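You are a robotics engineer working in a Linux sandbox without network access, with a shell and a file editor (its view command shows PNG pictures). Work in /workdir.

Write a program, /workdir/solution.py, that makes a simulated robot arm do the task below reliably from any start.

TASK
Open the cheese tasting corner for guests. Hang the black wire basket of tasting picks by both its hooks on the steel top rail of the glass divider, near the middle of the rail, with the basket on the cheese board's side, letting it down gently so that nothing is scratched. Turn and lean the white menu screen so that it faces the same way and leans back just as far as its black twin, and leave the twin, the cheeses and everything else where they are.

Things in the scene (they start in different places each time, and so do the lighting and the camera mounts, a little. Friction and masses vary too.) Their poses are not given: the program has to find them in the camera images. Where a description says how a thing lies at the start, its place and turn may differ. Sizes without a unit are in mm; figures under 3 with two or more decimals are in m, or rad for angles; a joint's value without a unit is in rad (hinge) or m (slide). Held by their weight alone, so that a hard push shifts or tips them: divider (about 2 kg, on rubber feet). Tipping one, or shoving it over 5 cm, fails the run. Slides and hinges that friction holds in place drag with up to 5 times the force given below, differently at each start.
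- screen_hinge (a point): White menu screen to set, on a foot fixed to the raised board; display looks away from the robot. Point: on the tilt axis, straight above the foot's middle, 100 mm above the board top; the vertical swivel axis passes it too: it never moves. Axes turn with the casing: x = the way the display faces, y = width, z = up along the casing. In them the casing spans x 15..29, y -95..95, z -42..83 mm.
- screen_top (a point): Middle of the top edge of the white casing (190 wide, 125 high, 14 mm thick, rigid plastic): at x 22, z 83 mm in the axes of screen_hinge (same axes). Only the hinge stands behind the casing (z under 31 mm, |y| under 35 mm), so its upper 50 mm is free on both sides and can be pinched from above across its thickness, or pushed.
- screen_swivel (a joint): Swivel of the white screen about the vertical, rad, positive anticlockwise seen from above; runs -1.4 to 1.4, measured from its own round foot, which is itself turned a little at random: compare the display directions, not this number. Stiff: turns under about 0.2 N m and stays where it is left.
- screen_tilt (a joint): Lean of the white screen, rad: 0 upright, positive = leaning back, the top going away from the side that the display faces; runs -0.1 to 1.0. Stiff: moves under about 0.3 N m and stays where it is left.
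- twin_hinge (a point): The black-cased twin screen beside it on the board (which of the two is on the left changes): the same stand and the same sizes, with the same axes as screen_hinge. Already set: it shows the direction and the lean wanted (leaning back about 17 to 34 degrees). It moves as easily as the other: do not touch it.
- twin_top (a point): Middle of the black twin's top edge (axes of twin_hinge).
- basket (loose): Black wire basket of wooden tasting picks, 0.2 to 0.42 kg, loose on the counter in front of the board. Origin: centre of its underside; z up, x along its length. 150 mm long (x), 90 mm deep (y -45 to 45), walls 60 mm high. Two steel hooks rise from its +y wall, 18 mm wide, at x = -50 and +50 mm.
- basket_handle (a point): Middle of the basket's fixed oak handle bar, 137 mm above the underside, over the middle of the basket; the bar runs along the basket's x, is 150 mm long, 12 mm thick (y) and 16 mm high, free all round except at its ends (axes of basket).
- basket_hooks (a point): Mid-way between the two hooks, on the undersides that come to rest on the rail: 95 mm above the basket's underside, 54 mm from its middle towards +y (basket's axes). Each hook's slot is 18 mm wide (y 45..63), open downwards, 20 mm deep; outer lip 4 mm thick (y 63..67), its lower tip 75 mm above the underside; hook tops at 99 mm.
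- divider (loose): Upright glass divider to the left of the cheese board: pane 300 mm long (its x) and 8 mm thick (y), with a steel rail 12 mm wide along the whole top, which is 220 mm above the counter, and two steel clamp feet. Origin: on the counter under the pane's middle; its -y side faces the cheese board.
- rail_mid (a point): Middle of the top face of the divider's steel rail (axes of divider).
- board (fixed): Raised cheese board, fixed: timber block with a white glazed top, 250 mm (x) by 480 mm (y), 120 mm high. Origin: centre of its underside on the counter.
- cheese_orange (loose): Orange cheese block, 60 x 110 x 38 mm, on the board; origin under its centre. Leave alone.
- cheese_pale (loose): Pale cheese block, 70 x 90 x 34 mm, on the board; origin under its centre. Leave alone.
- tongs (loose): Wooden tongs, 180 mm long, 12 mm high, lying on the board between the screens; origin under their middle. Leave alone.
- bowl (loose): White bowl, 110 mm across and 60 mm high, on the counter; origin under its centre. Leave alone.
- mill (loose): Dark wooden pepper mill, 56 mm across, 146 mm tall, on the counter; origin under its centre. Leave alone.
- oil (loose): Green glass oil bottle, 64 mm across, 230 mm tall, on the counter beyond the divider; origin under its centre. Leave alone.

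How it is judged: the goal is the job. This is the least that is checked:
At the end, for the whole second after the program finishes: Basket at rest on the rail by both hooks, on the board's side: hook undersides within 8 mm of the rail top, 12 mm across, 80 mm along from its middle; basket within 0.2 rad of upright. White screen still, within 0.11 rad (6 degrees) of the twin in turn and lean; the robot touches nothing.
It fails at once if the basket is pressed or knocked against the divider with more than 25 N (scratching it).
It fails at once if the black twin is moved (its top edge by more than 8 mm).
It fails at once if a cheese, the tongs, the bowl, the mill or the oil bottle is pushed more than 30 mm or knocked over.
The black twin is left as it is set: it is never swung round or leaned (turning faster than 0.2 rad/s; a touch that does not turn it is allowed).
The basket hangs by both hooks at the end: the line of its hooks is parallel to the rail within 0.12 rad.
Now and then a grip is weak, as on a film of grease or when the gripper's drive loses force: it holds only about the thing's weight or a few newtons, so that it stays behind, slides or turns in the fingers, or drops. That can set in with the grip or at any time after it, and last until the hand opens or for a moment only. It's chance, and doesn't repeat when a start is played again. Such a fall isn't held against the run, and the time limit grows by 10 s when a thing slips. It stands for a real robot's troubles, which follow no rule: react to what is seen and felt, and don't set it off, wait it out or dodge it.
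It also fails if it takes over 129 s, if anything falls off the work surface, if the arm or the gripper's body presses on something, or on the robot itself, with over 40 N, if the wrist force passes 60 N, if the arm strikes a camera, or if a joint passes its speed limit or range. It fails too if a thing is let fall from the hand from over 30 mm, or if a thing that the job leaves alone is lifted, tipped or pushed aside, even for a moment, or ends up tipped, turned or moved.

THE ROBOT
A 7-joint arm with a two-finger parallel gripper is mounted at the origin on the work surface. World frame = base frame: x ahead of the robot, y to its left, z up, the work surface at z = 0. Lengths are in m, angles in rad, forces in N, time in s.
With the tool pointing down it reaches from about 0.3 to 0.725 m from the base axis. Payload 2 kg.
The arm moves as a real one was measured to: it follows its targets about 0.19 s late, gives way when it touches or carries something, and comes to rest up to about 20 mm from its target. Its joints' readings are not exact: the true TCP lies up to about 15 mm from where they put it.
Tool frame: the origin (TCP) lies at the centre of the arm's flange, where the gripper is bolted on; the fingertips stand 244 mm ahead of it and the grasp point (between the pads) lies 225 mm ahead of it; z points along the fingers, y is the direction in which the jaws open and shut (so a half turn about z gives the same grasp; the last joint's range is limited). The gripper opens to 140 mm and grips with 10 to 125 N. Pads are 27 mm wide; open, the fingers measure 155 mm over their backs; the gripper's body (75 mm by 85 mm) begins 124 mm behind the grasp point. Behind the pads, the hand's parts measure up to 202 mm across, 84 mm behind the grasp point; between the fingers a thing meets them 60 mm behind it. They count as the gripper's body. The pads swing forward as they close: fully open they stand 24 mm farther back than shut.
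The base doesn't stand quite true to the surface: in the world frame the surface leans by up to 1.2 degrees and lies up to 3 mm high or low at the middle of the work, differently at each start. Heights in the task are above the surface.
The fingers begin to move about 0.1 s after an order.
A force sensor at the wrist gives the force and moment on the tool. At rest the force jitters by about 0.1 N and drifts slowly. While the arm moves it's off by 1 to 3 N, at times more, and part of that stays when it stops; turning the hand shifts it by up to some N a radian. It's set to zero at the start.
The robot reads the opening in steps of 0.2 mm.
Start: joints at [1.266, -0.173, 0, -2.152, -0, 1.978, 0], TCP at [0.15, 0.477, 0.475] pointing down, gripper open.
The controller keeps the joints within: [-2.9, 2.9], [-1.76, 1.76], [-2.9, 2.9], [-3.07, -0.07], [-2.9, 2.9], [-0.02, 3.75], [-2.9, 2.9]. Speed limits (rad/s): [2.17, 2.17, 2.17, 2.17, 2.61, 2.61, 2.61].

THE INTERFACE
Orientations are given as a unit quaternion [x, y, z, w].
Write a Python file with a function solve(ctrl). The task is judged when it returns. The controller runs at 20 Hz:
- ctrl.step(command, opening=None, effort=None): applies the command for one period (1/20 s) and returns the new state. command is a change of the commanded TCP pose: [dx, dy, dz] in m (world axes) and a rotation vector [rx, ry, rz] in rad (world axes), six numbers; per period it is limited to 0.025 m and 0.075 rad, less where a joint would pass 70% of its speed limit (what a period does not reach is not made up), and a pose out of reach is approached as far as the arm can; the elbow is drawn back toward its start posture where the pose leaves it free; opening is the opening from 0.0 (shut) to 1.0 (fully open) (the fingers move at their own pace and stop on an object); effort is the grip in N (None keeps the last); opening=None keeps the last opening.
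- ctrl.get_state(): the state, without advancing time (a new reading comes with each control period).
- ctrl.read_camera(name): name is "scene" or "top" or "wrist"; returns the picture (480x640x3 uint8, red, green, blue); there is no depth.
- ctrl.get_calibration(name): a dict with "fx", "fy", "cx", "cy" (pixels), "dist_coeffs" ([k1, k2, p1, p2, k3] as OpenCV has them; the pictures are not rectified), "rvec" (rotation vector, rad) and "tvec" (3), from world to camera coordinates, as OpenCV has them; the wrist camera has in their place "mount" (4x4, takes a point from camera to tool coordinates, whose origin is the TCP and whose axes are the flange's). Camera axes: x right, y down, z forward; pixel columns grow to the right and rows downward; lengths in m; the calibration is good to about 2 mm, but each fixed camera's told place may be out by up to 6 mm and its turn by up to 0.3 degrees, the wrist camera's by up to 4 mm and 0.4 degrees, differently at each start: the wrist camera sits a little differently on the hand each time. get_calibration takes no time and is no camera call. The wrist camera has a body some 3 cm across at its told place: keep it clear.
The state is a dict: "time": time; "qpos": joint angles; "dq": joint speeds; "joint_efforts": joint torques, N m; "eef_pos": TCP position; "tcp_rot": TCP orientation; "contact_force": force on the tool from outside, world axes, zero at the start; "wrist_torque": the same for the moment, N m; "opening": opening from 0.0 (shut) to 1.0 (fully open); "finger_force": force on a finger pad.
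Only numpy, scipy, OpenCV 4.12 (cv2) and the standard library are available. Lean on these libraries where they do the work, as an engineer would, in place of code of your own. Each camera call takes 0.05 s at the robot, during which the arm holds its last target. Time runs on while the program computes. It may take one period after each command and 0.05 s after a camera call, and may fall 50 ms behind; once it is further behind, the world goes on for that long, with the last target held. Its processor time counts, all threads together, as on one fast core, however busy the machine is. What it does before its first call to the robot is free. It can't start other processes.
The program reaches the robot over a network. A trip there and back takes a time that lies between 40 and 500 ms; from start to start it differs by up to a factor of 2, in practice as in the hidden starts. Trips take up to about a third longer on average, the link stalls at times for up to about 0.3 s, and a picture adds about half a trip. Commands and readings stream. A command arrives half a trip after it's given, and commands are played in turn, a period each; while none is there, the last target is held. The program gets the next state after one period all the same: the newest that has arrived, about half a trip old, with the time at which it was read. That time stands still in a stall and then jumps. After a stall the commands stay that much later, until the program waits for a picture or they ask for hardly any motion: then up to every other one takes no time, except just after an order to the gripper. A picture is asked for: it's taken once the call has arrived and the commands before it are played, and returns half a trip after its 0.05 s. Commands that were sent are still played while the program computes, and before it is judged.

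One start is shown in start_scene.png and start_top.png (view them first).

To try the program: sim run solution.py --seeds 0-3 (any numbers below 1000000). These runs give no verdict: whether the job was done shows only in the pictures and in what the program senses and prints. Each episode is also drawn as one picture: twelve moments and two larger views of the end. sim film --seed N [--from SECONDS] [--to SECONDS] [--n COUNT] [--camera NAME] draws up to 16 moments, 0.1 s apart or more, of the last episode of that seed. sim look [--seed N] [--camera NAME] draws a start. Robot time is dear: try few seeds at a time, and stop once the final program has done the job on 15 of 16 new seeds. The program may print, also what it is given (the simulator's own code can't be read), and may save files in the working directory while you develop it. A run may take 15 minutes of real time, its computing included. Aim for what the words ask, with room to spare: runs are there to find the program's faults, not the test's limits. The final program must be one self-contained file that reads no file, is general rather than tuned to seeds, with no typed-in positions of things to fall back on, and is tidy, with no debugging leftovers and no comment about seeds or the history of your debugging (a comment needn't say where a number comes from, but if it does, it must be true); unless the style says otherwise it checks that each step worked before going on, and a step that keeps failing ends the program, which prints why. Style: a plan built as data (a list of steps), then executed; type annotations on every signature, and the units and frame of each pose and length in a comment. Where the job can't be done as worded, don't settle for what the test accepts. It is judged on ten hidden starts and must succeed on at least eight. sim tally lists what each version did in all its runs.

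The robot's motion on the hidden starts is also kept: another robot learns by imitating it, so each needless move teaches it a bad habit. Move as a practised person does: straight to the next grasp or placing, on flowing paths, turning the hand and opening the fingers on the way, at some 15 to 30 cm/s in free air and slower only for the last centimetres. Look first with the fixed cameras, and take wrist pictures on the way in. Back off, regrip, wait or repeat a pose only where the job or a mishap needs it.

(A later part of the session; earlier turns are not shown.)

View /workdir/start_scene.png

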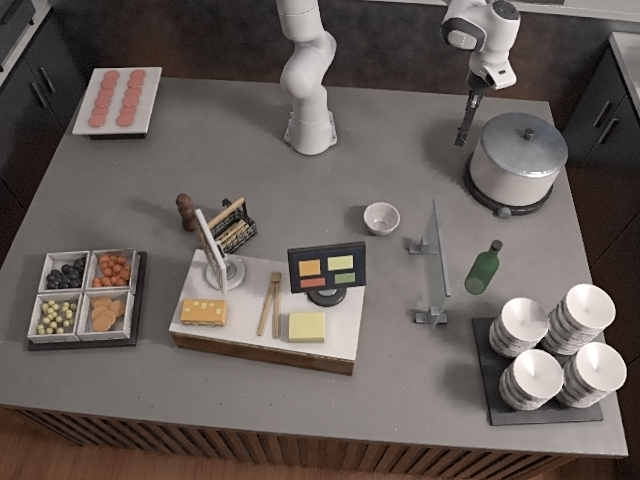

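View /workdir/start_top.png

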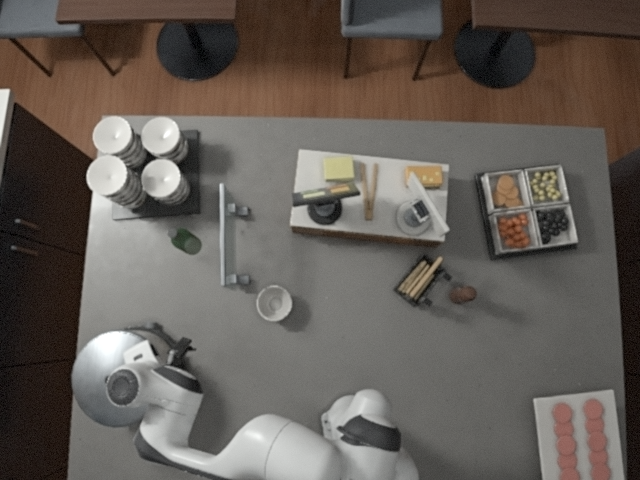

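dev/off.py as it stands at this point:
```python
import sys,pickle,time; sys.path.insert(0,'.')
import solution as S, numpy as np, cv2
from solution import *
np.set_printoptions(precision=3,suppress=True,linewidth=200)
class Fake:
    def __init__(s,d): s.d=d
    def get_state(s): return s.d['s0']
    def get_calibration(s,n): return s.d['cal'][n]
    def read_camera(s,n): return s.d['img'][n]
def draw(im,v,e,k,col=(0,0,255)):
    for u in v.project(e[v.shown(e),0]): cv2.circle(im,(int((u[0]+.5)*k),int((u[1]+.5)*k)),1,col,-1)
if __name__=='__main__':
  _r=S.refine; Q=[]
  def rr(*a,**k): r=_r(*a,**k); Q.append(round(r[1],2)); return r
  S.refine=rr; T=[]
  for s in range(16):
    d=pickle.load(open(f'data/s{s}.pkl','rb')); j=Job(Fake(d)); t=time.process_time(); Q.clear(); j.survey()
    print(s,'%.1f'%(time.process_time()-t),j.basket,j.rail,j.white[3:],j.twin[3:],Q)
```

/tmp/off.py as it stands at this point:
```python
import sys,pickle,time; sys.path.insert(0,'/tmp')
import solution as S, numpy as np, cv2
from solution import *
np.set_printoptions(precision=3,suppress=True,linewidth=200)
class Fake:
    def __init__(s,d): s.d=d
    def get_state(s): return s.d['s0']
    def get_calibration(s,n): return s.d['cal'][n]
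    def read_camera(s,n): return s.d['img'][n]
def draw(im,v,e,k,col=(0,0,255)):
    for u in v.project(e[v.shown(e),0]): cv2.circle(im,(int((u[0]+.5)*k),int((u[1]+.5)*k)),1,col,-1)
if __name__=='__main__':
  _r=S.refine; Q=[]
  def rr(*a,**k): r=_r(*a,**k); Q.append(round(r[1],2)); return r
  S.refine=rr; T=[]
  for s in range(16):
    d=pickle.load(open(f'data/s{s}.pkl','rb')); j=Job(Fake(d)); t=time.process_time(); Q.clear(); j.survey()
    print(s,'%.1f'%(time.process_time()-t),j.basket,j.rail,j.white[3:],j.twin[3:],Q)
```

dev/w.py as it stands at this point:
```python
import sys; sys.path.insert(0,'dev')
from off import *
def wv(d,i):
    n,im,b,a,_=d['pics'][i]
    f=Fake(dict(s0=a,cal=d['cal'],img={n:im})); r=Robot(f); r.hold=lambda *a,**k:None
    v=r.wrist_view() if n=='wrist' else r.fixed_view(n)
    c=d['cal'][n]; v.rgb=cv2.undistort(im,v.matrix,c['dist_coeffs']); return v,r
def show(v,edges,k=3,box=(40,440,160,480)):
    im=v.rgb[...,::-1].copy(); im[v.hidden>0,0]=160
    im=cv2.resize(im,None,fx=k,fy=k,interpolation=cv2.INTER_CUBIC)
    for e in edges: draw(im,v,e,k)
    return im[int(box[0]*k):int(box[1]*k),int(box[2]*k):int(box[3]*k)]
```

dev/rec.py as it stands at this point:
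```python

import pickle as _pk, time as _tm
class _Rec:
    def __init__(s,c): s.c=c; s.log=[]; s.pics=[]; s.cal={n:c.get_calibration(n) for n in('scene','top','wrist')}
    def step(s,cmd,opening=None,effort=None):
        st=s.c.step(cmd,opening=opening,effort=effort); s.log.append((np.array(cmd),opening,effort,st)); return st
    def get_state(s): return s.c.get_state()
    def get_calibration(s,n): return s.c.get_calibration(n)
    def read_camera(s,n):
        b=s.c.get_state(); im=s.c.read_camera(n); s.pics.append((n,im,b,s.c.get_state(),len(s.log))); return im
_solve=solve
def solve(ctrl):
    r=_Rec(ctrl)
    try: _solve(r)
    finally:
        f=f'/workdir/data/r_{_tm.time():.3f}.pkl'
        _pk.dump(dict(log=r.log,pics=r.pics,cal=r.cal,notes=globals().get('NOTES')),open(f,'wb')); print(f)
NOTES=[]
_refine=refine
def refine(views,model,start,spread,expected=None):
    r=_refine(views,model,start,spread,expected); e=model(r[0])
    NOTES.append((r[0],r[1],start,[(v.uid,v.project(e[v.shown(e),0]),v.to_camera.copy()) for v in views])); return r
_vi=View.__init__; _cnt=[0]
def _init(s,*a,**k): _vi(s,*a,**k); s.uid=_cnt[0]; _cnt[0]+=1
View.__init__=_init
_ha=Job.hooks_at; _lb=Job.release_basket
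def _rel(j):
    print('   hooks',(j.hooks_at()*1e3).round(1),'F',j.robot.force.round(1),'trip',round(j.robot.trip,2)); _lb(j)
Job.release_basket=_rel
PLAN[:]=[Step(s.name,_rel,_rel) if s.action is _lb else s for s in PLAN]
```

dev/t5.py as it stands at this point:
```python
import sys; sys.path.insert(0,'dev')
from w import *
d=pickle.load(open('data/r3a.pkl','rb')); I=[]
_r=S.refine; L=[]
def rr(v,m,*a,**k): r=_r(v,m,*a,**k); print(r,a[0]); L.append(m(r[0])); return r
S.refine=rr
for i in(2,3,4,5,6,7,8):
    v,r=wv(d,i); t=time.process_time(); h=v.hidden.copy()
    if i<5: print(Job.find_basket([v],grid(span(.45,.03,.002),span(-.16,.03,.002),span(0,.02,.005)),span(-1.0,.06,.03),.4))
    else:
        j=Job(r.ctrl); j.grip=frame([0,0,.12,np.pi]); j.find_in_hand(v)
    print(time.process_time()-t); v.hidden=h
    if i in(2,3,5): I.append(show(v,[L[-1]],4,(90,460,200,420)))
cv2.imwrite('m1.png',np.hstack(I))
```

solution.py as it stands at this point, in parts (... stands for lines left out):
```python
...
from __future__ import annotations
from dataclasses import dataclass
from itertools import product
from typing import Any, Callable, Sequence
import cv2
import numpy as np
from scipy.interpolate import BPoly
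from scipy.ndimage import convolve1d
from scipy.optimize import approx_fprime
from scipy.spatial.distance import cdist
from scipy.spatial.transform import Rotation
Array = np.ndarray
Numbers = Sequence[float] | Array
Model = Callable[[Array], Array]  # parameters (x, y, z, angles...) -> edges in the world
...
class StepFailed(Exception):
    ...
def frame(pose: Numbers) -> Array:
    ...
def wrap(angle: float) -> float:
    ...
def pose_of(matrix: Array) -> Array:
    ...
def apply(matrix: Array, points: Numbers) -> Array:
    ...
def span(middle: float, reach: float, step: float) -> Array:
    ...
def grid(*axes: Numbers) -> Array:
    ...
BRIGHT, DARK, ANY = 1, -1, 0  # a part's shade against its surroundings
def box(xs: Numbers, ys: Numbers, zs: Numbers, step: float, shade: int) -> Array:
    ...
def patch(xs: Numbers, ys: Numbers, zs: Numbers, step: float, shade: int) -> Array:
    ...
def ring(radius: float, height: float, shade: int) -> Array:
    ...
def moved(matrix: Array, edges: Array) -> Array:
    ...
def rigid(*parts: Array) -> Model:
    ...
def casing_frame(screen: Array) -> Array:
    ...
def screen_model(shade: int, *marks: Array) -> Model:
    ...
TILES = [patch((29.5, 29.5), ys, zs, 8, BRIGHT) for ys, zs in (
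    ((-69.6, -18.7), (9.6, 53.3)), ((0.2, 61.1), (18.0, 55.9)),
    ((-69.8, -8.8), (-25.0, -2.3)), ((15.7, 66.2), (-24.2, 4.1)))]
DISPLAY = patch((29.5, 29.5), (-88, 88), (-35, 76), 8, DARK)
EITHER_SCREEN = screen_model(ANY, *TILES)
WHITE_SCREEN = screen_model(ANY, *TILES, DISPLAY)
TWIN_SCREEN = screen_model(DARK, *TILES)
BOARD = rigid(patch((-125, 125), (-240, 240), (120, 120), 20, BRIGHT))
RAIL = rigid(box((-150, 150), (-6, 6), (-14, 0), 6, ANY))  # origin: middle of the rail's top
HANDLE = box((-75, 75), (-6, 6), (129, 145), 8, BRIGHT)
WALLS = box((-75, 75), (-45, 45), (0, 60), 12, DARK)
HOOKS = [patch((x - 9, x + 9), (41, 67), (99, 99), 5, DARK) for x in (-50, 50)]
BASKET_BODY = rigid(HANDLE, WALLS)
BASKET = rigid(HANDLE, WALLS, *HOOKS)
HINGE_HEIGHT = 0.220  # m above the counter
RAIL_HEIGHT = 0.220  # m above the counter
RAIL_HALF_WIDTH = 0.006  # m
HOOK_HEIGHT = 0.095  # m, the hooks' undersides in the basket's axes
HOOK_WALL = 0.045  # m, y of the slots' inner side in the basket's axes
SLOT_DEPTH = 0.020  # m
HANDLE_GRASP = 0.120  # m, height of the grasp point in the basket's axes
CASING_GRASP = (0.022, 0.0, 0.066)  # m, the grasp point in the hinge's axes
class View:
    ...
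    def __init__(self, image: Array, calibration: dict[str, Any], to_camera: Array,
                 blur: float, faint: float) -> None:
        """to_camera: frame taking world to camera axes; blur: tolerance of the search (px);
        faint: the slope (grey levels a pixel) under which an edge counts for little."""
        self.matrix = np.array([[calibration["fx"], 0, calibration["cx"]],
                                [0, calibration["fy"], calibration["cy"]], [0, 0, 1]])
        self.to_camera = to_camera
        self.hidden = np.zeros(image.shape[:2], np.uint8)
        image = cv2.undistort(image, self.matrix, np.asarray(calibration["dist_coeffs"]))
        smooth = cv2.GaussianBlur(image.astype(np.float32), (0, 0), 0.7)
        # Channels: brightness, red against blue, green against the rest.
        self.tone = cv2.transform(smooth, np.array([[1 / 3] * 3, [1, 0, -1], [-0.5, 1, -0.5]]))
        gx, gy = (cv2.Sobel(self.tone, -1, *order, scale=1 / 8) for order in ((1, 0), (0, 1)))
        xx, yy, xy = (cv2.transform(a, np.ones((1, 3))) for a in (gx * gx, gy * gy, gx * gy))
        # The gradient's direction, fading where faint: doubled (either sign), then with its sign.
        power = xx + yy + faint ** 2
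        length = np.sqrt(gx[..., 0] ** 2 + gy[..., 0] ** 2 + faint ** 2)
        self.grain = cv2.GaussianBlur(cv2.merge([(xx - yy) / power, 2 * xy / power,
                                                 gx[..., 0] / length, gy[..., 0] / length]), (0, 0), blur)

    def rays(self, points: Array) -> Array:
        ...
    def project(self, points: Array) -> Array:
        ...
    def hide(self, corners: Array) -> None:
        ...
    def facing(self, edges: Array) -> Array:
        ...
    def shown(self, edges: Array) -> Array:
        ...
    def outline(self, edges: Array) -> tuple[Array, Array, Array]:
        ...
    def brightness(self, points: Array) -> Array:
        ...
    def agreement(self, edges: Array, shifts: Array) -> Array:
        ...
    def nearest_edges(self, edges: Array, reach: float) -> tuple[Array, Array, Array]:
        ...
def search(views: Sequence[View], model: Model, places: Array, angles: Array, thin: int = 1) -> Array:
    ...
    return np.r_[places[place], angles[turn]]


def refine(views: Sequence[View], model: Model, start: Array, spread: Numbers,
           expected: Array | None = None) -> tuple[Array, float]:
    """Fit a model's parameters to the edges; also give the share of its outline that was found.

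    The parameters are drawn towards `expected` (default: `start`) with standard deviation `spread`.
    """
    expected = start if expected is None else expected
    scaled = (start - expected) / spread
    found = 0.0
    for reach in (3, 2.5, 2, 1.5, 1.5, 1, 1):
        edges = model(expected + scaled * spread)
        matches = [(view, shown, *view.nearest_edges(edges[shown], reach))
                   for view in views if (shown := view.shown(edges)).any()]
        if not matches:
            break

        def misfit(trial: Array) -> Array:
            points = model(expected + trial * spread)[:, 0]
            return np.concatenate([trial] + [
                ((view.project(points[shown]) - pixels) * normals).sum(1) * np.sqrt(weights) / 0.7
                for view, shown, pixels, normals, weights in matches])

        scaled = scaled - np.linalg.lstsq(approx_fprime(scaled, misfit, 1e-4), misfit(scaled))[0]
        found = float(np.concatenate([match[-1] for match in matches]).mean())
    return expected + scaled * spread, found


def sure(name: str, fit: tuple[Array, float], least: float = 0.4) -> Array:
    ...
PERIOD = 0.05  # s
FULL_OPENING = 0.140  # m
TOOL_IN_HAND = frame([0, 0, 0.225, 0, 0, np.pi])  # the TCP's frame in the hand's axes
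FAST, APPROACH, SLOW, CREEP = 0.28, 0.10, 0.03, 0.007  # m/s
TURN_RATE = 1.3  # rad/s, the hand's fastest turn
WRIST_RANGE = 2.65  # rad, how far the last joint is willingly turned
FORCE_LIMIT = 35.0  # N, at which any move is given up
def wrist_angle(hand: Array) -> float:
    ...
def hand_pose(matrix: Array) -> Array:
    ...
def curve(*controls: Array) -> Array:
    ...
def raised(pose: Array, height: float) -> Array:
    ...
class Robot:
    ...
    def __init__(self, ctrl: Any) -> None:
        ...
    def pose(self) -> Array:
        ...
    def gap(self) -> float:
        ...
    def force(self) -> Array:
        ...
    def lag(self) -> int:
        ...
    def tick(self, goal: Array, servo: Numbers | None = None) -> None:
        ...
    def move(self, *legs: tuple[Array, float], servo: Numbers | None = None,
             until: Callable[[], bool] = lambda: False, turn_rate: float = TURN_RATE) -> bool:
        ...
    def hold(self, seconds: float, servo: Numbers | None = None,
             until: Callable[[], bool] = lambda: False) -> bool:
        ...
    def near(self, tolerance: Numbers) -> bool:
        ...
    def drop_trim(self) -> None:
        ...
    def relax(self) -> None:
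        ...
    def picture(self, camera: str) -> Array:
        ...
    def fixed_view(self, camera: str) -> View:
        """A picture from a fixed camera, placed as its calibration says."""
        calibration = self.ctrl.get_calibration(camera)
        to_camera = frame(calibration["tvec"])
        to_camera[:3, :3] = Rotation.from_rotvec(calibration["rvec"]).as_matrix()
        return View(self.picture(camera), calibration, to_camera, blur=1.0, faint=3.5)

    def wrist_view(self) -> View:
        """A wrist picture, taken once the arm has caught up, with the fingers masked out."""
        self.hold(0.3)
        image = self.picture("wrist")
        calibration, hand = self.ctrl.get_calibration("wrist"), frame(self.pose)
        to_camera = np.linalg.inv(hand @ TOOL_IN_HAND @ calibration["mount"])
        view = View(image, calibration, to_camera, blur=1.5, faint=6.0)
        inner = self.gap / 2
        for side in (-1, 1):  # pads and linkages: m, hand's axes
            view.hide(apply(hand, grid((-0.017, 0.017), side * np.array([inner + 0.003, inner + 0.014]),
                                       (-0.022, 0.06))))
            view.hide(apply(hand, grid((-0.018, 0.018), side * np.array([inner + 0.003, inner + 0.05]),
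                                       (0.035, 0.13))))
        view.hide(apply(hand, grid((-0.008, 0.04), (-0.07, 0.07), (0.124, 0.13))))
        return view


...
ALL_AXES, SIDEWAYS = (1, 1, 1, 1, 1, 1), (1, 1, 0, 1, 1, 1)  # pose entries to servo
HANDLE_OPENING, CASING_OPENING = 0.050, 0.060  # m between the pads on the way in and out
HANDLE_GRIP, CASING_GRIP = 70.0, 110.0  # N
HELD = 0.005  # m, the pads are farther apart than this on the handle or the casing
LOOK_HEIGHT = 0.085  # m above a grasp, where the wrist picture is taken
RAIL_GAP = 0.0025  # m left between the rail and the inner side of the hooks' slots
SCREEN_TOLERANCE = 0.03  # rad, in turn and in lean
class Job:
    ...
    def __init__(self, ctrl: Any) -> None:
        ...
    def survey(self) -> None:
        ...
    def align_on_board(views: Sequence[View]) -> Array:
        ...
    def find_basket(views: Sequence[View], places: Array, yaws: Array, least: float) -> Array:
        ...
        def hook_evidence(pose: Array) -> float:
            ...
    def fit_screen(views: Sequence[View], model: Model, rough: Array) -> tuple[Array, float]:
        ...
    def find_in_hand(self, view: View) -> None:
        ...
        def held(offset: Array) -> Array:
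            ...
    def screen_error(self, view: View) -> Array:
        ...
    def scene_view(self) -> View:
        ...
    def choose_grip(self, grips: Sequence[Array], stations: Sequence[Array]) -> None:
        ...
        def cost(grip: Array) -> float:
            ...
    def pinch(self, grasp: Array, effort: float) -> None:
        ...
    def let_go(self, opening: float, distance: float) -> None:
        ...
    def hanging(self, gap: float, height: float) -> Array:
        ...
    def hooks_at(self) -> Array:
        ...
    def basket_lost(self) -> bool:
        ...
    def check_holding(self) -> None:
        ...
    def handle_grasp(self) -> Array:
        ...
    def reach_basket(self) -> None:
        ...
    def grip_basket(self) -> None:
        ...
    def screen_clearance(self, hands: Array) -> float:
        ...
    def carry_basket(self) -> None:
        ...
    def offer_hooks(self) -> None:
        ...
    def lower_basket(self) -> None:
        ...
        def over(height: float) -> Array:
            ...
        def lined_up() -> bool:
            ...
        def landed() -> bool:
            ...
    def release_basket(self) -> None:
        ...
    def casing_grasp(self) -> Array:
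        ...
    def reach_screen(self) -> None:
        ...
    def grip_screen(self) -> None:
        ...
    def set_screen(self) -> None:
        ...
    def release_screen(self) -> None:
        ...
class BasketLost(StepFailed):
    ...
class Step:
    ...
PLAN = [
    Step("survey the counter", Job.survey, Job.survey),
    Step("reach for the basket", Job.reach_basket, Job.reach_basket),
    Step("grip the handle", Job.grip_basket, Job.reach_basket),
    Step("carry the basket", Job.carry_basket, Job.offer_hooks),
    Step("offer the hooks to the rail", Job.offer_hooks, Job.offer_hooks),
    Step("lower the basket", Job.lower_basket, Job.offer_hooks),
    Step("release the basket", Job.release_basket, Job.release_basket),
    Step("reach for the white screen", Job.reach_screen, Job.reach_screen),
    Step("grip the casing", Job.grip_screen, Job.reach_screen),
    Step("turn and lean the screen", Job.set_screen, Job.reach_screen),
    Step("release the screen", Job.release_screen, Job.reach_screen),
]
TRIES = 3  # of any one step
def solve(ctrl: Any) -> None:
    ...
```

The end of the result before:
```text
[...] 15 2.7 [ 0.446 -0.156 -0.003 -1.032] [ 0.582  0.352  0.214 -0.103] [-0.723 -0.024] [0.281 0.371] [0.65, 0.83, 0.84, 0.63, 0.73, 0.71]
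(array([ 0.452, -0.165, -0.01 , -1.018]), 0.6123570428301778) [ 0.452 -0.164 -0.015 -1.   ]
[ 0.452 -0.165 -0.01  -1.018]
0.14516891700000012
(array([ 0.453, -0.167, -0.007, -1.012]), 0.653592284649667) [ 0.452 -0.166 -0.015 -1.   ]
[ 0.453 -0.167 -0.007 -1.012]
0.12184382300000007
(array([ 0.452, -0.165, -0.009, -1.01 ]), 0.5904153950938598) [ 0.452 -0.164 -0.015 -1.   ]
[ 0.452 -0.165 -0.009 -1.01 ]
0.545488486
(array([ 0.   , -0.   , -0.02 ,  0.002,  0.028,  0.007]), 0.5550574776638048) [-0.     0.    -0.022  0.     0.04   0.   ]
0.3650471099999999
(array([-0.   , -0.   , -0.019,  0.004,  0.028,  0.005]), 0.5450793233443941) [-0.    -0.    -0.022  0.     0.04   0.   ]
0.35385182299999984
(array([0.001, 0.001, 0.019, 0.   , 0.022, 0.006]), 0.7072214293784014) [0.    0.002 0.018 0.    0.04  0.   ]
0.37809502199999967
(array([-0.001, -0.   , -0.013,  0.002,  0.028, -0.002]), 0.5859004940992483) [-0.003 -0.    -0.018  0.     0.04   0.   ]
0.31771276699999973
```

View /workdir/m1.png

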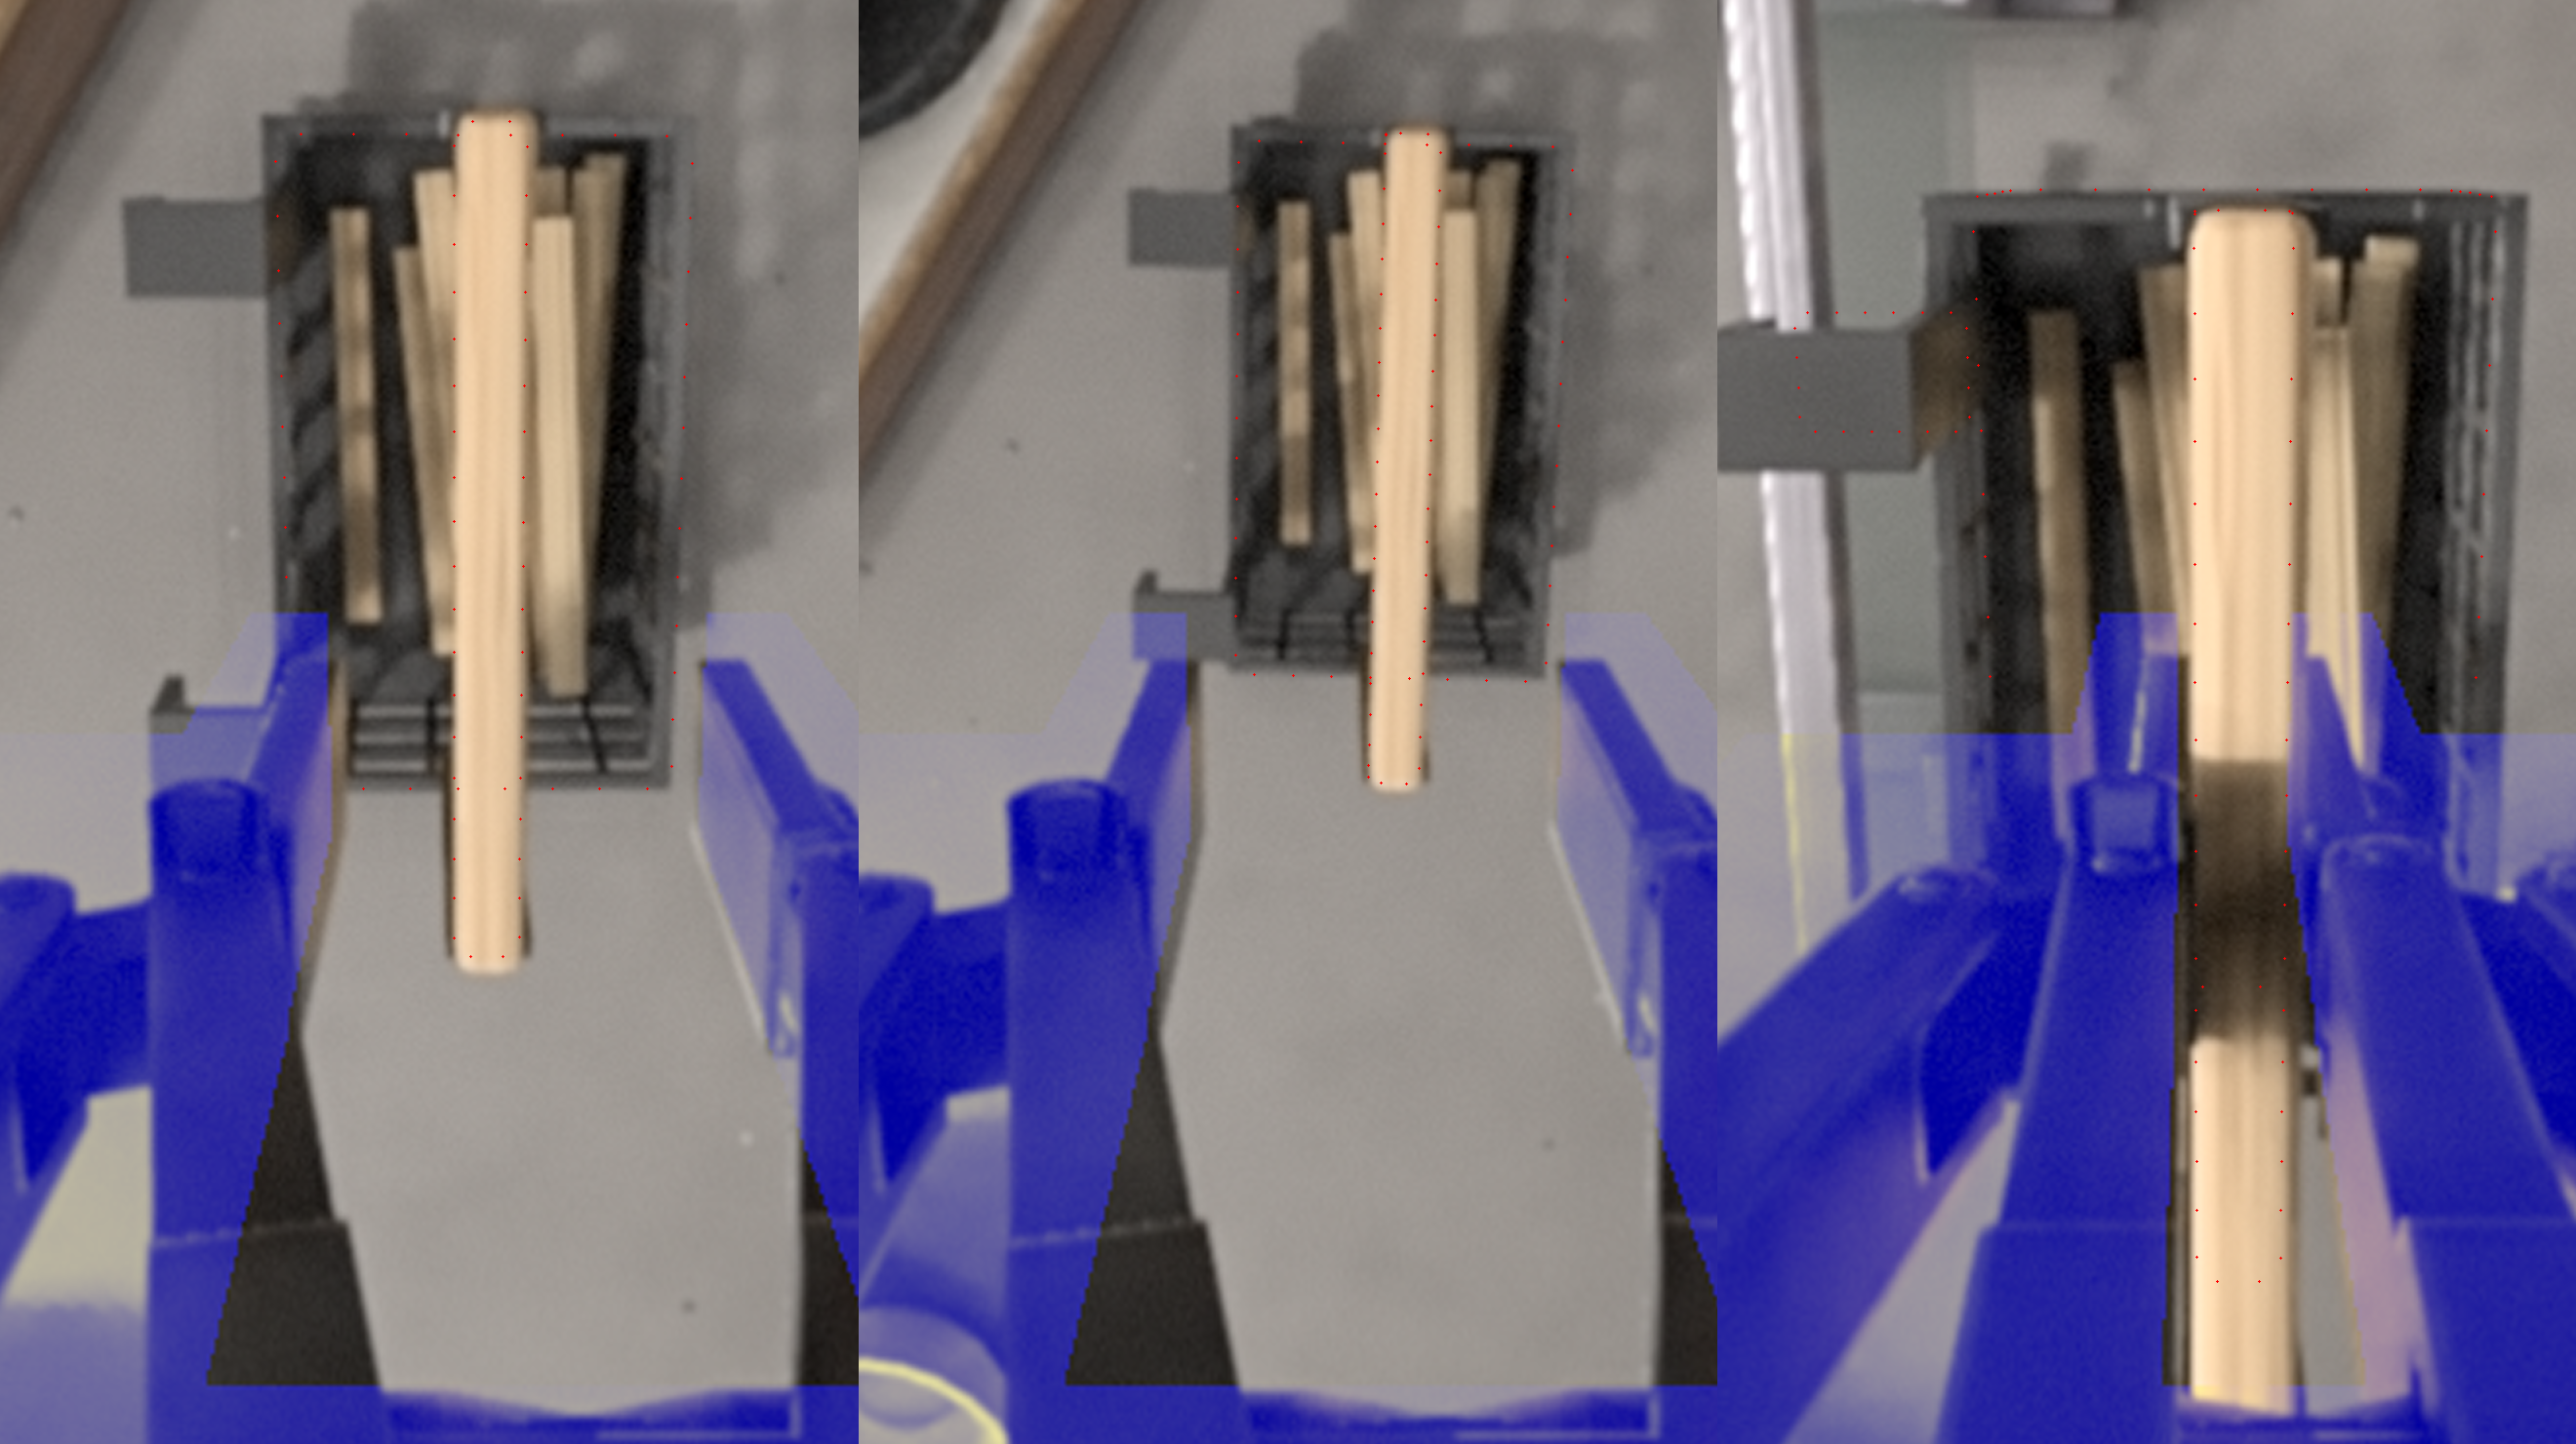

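```bash
cd /workdir; python3 - <<'E'
s=open('solution.py').read()
def rep(a,b):
    global s
    assert s.count(a)==1,(s.count(a),a); s=s.replace(a,b)
rep('''                 blur: float, faint: float) -> None:
        """to_camera: frame taking world to camera axes; blur: tolerance of the search (px);
        faint: the slope (grey levels a pixel) under which an edge counts for little."""''','''                 blur: float) -> None:
        """to_camera: frame taking world to camera axes; blur: tolerance of the search (px)."""''')
rep('''        # Channels: brightness, red against blue, green against the rest.
        self.tone = cv2.transform(smooth, np.array([[1 / 3] * 3, [1, 0, -1], [-0.5, 1, -0.5]]))
        gx, gy = (cv2.Sobel(self.tone, -1, *order, scale=1 / 8) for order in ((1, 0), (0, 1)))
''','''        # Channels: brightness (red, in which the oak stands out), red against blue, green.
        self.tone = cv2.transform(smooth, np.array([[1, 0, 0], [1, 0, -1], [-0.5, 1, -0.5]]))
        coarse, faint = cv2.GaussianBlur(self.tone, (0, 0), blur), 3.0  # grey levels a pixel
        gx, gy = (cv2.Sobel(coarse, -1, *order, scale=1 / 8) for order in ((1, 0), (0, 1)))
''')
rep('''        self.grain = cv2.GaussianBlur(cv2.merge([(xx - yy) / power, 2 * xy / power,
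                                                 gx[..., 0] / length, gy[..., 0] / length]), (0, 0), blur)
''','''        self.grain = cv2.merge([(xx - yy) / power, 2 * xy / power, gx[..., 0] / length, gy[..., 0] / length])
''')
rep("blur=1.0, faint=3.5","blur=0.7"); rep("blur=1.5, faint=6.0","blur=2.0")
rep('''def sure(''','''def locate(view: View, model: Model, places: Array, heights: Array, angles: Array,
           spread: Numbers) -> tuple[Array, float]:
    """Find a thing in one close picture, where a wrong distance can match part of its outline.

    The search over `places` is made at each of the `heights` (m) and the best three are refined.
    """
    def score(rough: Array) -> float:
        return float(view.agreement(model(rough), np.zeros((1, 3)))[0])

    roughs = sorted((search([view], model, places + [0, 0, height], angles) for height in heights), key=score)
    return max((refine([view], model, rough, spread, (4, 3, 2, 1.5, 1, 1)) for rough in roughs[-3:]), key=lambda fit: fit[1])


def sure(''')
rep('''           expected: Array | None = None) -> tuple[Array, float]:''','''           reaches: Numbers = (3, 2.5, 2, 1.5, 1.5, 1, 1)) -> tuple[Array, float]:''')
rep('''    The parameters are drawn towards `expected` (default: `start`) with standard deviation `spread`.
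    """
    expected = start if expected is None else expected
    scaled = (start - expected) / spread
    found = 0.0
    for reach in (3, 2.5, 2, 1.5, 1.5, 1, 1):
        edges = model(expected + scaled * spread)''','''    The parameters are drawn towards `start` with standard deviations `spread`. Each round looks
    for edges as far as the next of `reaches` (px).
    """
    scaled, found = np.zeros(len(start)), 0.0
    for reach in reaches:
        edges = model(start + scaled * spread)''')
s=s.replace("model(expected + trial","model(start + trial").replace("return expected + scaled","return start + scaled")
open('solution.py','w').write(s)
r=open('dev/rec.py').read().replace("def refine(views,model,start,spread,expected=None):","def refine(views,model,start,spread,*a):").replace("spread,expected);","spread,*a);")
open('dev/rec.py','w').write(r)
E
OMP_NUM_THREADS=1 python3 dev/off.py
cat > dev/t5.py <<'E'
import sys; sys.path.insert(0,'dev')
from w import *
d=pickle.load(open('data/r3a.pkl','rb')); I=[]
_r=S.refine; L=[]
def rr(v,m,*a,**k): r=_r(v,m,*a,**k); print('   ',r,a[0],v[0].agreement(m(a[0]),np.zeros((1,3))),v[0].agreement(m(r[0]),np.zeros((1,3)))); return r
S.refine=rr
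for i in(2,3,4,5,6,7,8):
    v,r=wv(d,i); t=time.process_time(); h=r.pose
    if i<5: p,q=locate(v,BASKET,grid(span(.45,.03,.003),span(-.16,.03,.003),[0]),span(0,.02,.005),grid(span(-1.0,.06,.03),[0],[0]),[.02,.02,.02,.05,.03,.03])
    else: p,q=locate(v,BASKET,grid(span(h[0],.02,.002),span(h[1],.006,.002),[h[2]-.12]),span(0,.03,.005),grid([h[3]+np.pi],span(0,.4,.08),[-h[5]]),[.02,.02,.02,.02,.1,.03])
    print(p,q,h[2]-p[2],time.process_time()-t)
    if i in(2,3,5): I.append(show(v,[BASKET(p)],4,(90,460,200,420)))
cv2.imwrite('m1.png',np.hstack(I))
E
OMP_NUM_THREADS=1 python3 dev/t5.py
```

View /workdir/m1.png

```text
0 2.7 [0.427 0.04  0.004 3.169] [ 0.55   0.388  0.221 -0.099] [-1.116  0.067] [-0.232  0.485] [0.77, 0.93, 0.79, 0.69, 0.7, 0.76]
1 1.6 [ 0.444  0.046  0.007 -1.473] [0.59  0.395 0.227 0.018] [-0.612 -0.009] [0.195 0.283] [0.69, 0.88, 0.82, 0.72, 0.5, 0.77]
2 1.5 [0.484 0.056 0.001 3.346] [0.543 0.403 0.215 0.051] [-0.906  0.067] [0.022 0.487] [0.74, 0.91, 0.79, 0.54, 0.6, 0.71]
3 1.7 [ 0.452 -0.16  -0.006 -1.002] [0.574 0.424 0.219 0.035] [-0.833  0.098] [0.342 0.351] [0.74, 0.89, 0.79, 0.6, 0.66, 0.83]
4 2.3 [ 0.439 -0.022  0.009  3.465] [0.501 0.394 0.232 0.105] [-0.824  0.12 ] [-0.031  0.504] [0.75, 0.89, 0.81, 0.65, 0.59, 0.7]
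5 2.8 [ 0.395 -0.18   0.012  2.527] [0.473 0.294 0.215 0.004] [-0.709  0.09 ] [0.2  0.36] [0.66, 0.84, 0.87, 0.7, 0.59, 0.67]
6 1.9 [ 0.45  -0.169  0.004  2.566] [ 0.539  0.422  0.219 -0.024] [-0.61   0.072] [0.305 0.268] [0.77, 0.89, 0.79, 0.7, 0.69, 0.71]
7 2.3 [ 0.449 -0.103 -0.001 -0.826] [ 0.544  0.324  0.215 -0.11 ] [-0.907 -0.02 ] [0.042 0.507] [0.75, 0.91, 0.79, 0.55, 0.64, 0.73]
8 2.3 [ 0.481 -0.228  0.002 -0.858] [ 0.574  0.38   0.224 -0.096] [-0.929  0.094] [0.094 0.311] [0.73, 0.91, 0.82, 0.7, 0.75, 0.79]
9 1.5 [ 0.48  -0.075  0.008  4.041] [ 0.528  0.447  0.219 -0.008] [-0.509  0.093] [0.222 0.326] [0.73, 0.88, 0.88, 0.63, 0.61, 0.68]
10 1.6 [ 0.431 -0.112  0.011 -1.309] [0.526 0.378 0.223 0.088] [-0.702  0.076] [0.212 0.286] [0.74, 0.87, 0.79, 0.57, 0.55, 0.64]
11 1.8 [ 0.427 -0.169  0.001  2.975] [ 0.514  0.42   0.226 -0.1  ] [-1.089  0.014] [0.161 0.429] [0.8, 0.91, 0.86, 0.7, 0.73, 0.64]
12 1.6 [ 0.426 -0.078 -0.002 -0.13 ] [0.519 0.402 0.213 0.067] [-1.163  0.069] [0.039 0.394] [0.79, 0.91, 0.78, 0.6, 0.68, 0.59]
13 1.5 [0.455 0.013 0.001 2.791] [0.497 0.369 0.223 0.048] [-0.991  0.081] [0.091 0.373] [0.74, 0.92, 0.86, 0.62, 0.63, 0.67]
14 1.7 [ 0.446 -0.01  -0.003  4.106] [0.493 0.443 0.214 0.113] [-0.571  0.049] [0.114 0.331] [0.72, 0.89, 0.8, 0.67, 0.65, 0.67]
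15 1.5 [ 0.446 -0.156 -0.003 -1.032] [ 0.582  0.352  0.214 -0.103] [-0.724 -0.024] [0.281 0.371] [0.65, 0.83, 0.85, 0.63, 0.73, 0.72]
    (array([ 0.456, -0.168,  0.001, -1.02 , -0.026,  0.013]), 0.6377015902991376) [ 0.453 -0.166  0.    -1.03   0.     0.   ] [0.548] [0.563]
    (array([ 0.457, -0.168,  0.001, -1.02 , -0.026,  0.013]), 0.6374683917575285) [ 0.453 -0.166 -0.005 -1.03   0.     0.   ] [0.557] [0.563]
    (array([ 0.461, -0.167, -0.014, -1.017, -0.041,  0.042]), 0.6318692648227625) [ 0.456 -0.166 -0.02  -1.     0.     0.   ] [0.562] [0.598]
[ 0.456 -0.168  0.001 -1.02  -0.026  0.013] 0.6377015902991376 0.2038819929770466 0.13764895999999993
    (array([ 0.456, -0.164, -0.011, -1.015,  0.013,  0.036]), 0.5871026014422976) [ 0.453 -0.166 -0.015 -1.03   0.     0.   ] [0.647] [0.682]
    (array([ 0.456, -0.169, -0.   , -1.015, -0.023,  0.013]), 0.582466950950103) [ 0.453 -0.166 -0.01  -1.03   0.     0.   ] [0.647] [0.644]
    (array([ 0.456, -0.164, -0.011, -1.015,  0.014,  0.036]), 0.5870930041532385) [ 0.453 -0.166 -0.02  -1.     0.     0.   ] [0.648] [0.683]
[ 0.456 -0.164 -0.011 -1.015  0.013  0.036] 0.5871026014422976 0.3067373431845034 0.10908395500000001
    (array([ 0.455, -0.162, -0.008, -1.005,  0.033,  0.029]), 0.5709113194798896) [ 0.453 -0.163 -0.01  -1.     0.     0.   ] [0.524] [0.585]
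    (array([ 0.455, -0.163, -0.007, -1.003,  0.028,  0.025]), 0.5690338139861117) [ 0.453 -0.163 -0.015 -1.     0.     0.   ] [0.526] [0.584]
    (array([ 0.456, -0.169,  0.002, -1.009, -0.03 ,  0.009]), 0.6774971264296727) [ 0.456 -0.169  0.005 -1.     0.     0.   ] [0.532] [0.591]
[ 0.456 -0.169  0.002 -1.009 -0.03   0.009] 0.6774971264296727 0.19615309408261497 0.15475538899999997
    (array([ 0.576,  0.342,  0.197,  6.297, -0.017,  0.011]), 0.6548674526383456) [ 0.579  0.342  0.188  6.3   -0.08   0.001] [0.449] [0.463]
    (array([ 0.576,  0.34 ,  0.162,  6.305, -0.033,  0.001]), 0.5227189891136415) [ 0.577  0.34   0.153  6.3   -0.08   0.001] [0.459] [0.471]
    (array([ 0.576,  0.341,  0.164,  6.305, -0.033,  0.003]), 0.5256722500337577) [ 0.577  0.34   0.158  6.3   -0.08   0.001] [0.463] [0.474]
[ 0.576  0.342  0.197  6.297 -0.017  0.011] 0.6548674526383456 0.10159095972433971 0.173866458
    (array([ 0.591,  0.363,  0.202,  6.311, -0.002,  0.012]), 0.689898116595853) [ 0.59   0.361  0.193  6.313  0.    -0.001] [0.485] [0.47]
    (array([ 0.591,  0.358,  0.187,  6.317, -0.005, -0.023]), 0.6304182123895726) [ 0.59   0.361  0.183  6.313  0.    -0.001] [0.5] [0.545]
    (array([ 0.591,  0.36 ,  0.192,  6.315, -0.005, -0.012]), 0.6159508015015298) [ 0.59   0.361  0.188  6.313  0.    -0.001] [0.512] [0.547]
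[ 0.591  0.363  0.202  6.311 -0.002  0.012] 0.689898116595853 0.1013752294285794 0.16298445500000014
    (array([ 0.595,  0.359,  0.174,  6.318, -0.04 ,  0.02 ]), 0.5374252345392784) [ 0.596  0.361  0.164  6.314 -0.08   0.028] [0.464] [0.479]
    (array([ 0.595,  0.362,  0.182,  6.317, -0.036,  0.035]), 0.5417902860782936) [ 0.596  0.361  0.169  6.314 -0.08   0.028] [0.471] [0.5]
    (array([ 0.595,  0.362,  0.183,  6.317, -0.034,  0.038]), 0.5776501989546812) [ 0.596  0.361  0.174  6.314 -0.08   0.028] [0.484] [0.503]
[ 0.595  0.362  0.183  6.317 -0.034  0.038] 0.5776501989546812 0.13033211563485292 0.16479020600000016
    (array([ 0.583,  0.362,  0.175,  6.338,  0.018, -0.003]), 0.630047658167099) [ 0.584  0.36   0.166  6.335  0.    -0.019] [0.516] [0.523]
    (array([ 0.583,  0.362,  0.176,  6.339,  0.018, -0.002]), 0.619988208428159) [ 0.584  0.36   0.171  6.335  0.    -0.019] [0.526] [0.526]
    (array([ 0.584,  0.358,  0.189,  6.336,  0.02 , -0.032]), 0.6186599427098797) [ 0.586  0.36   0.186  6.335  0.    -0.019] [0.53] [0.549]
[ 0.583  0.362  0.175  6.338  0.018 -0.003] 0.630047658167099 0.12629453270922186 0.15557795899999993
```

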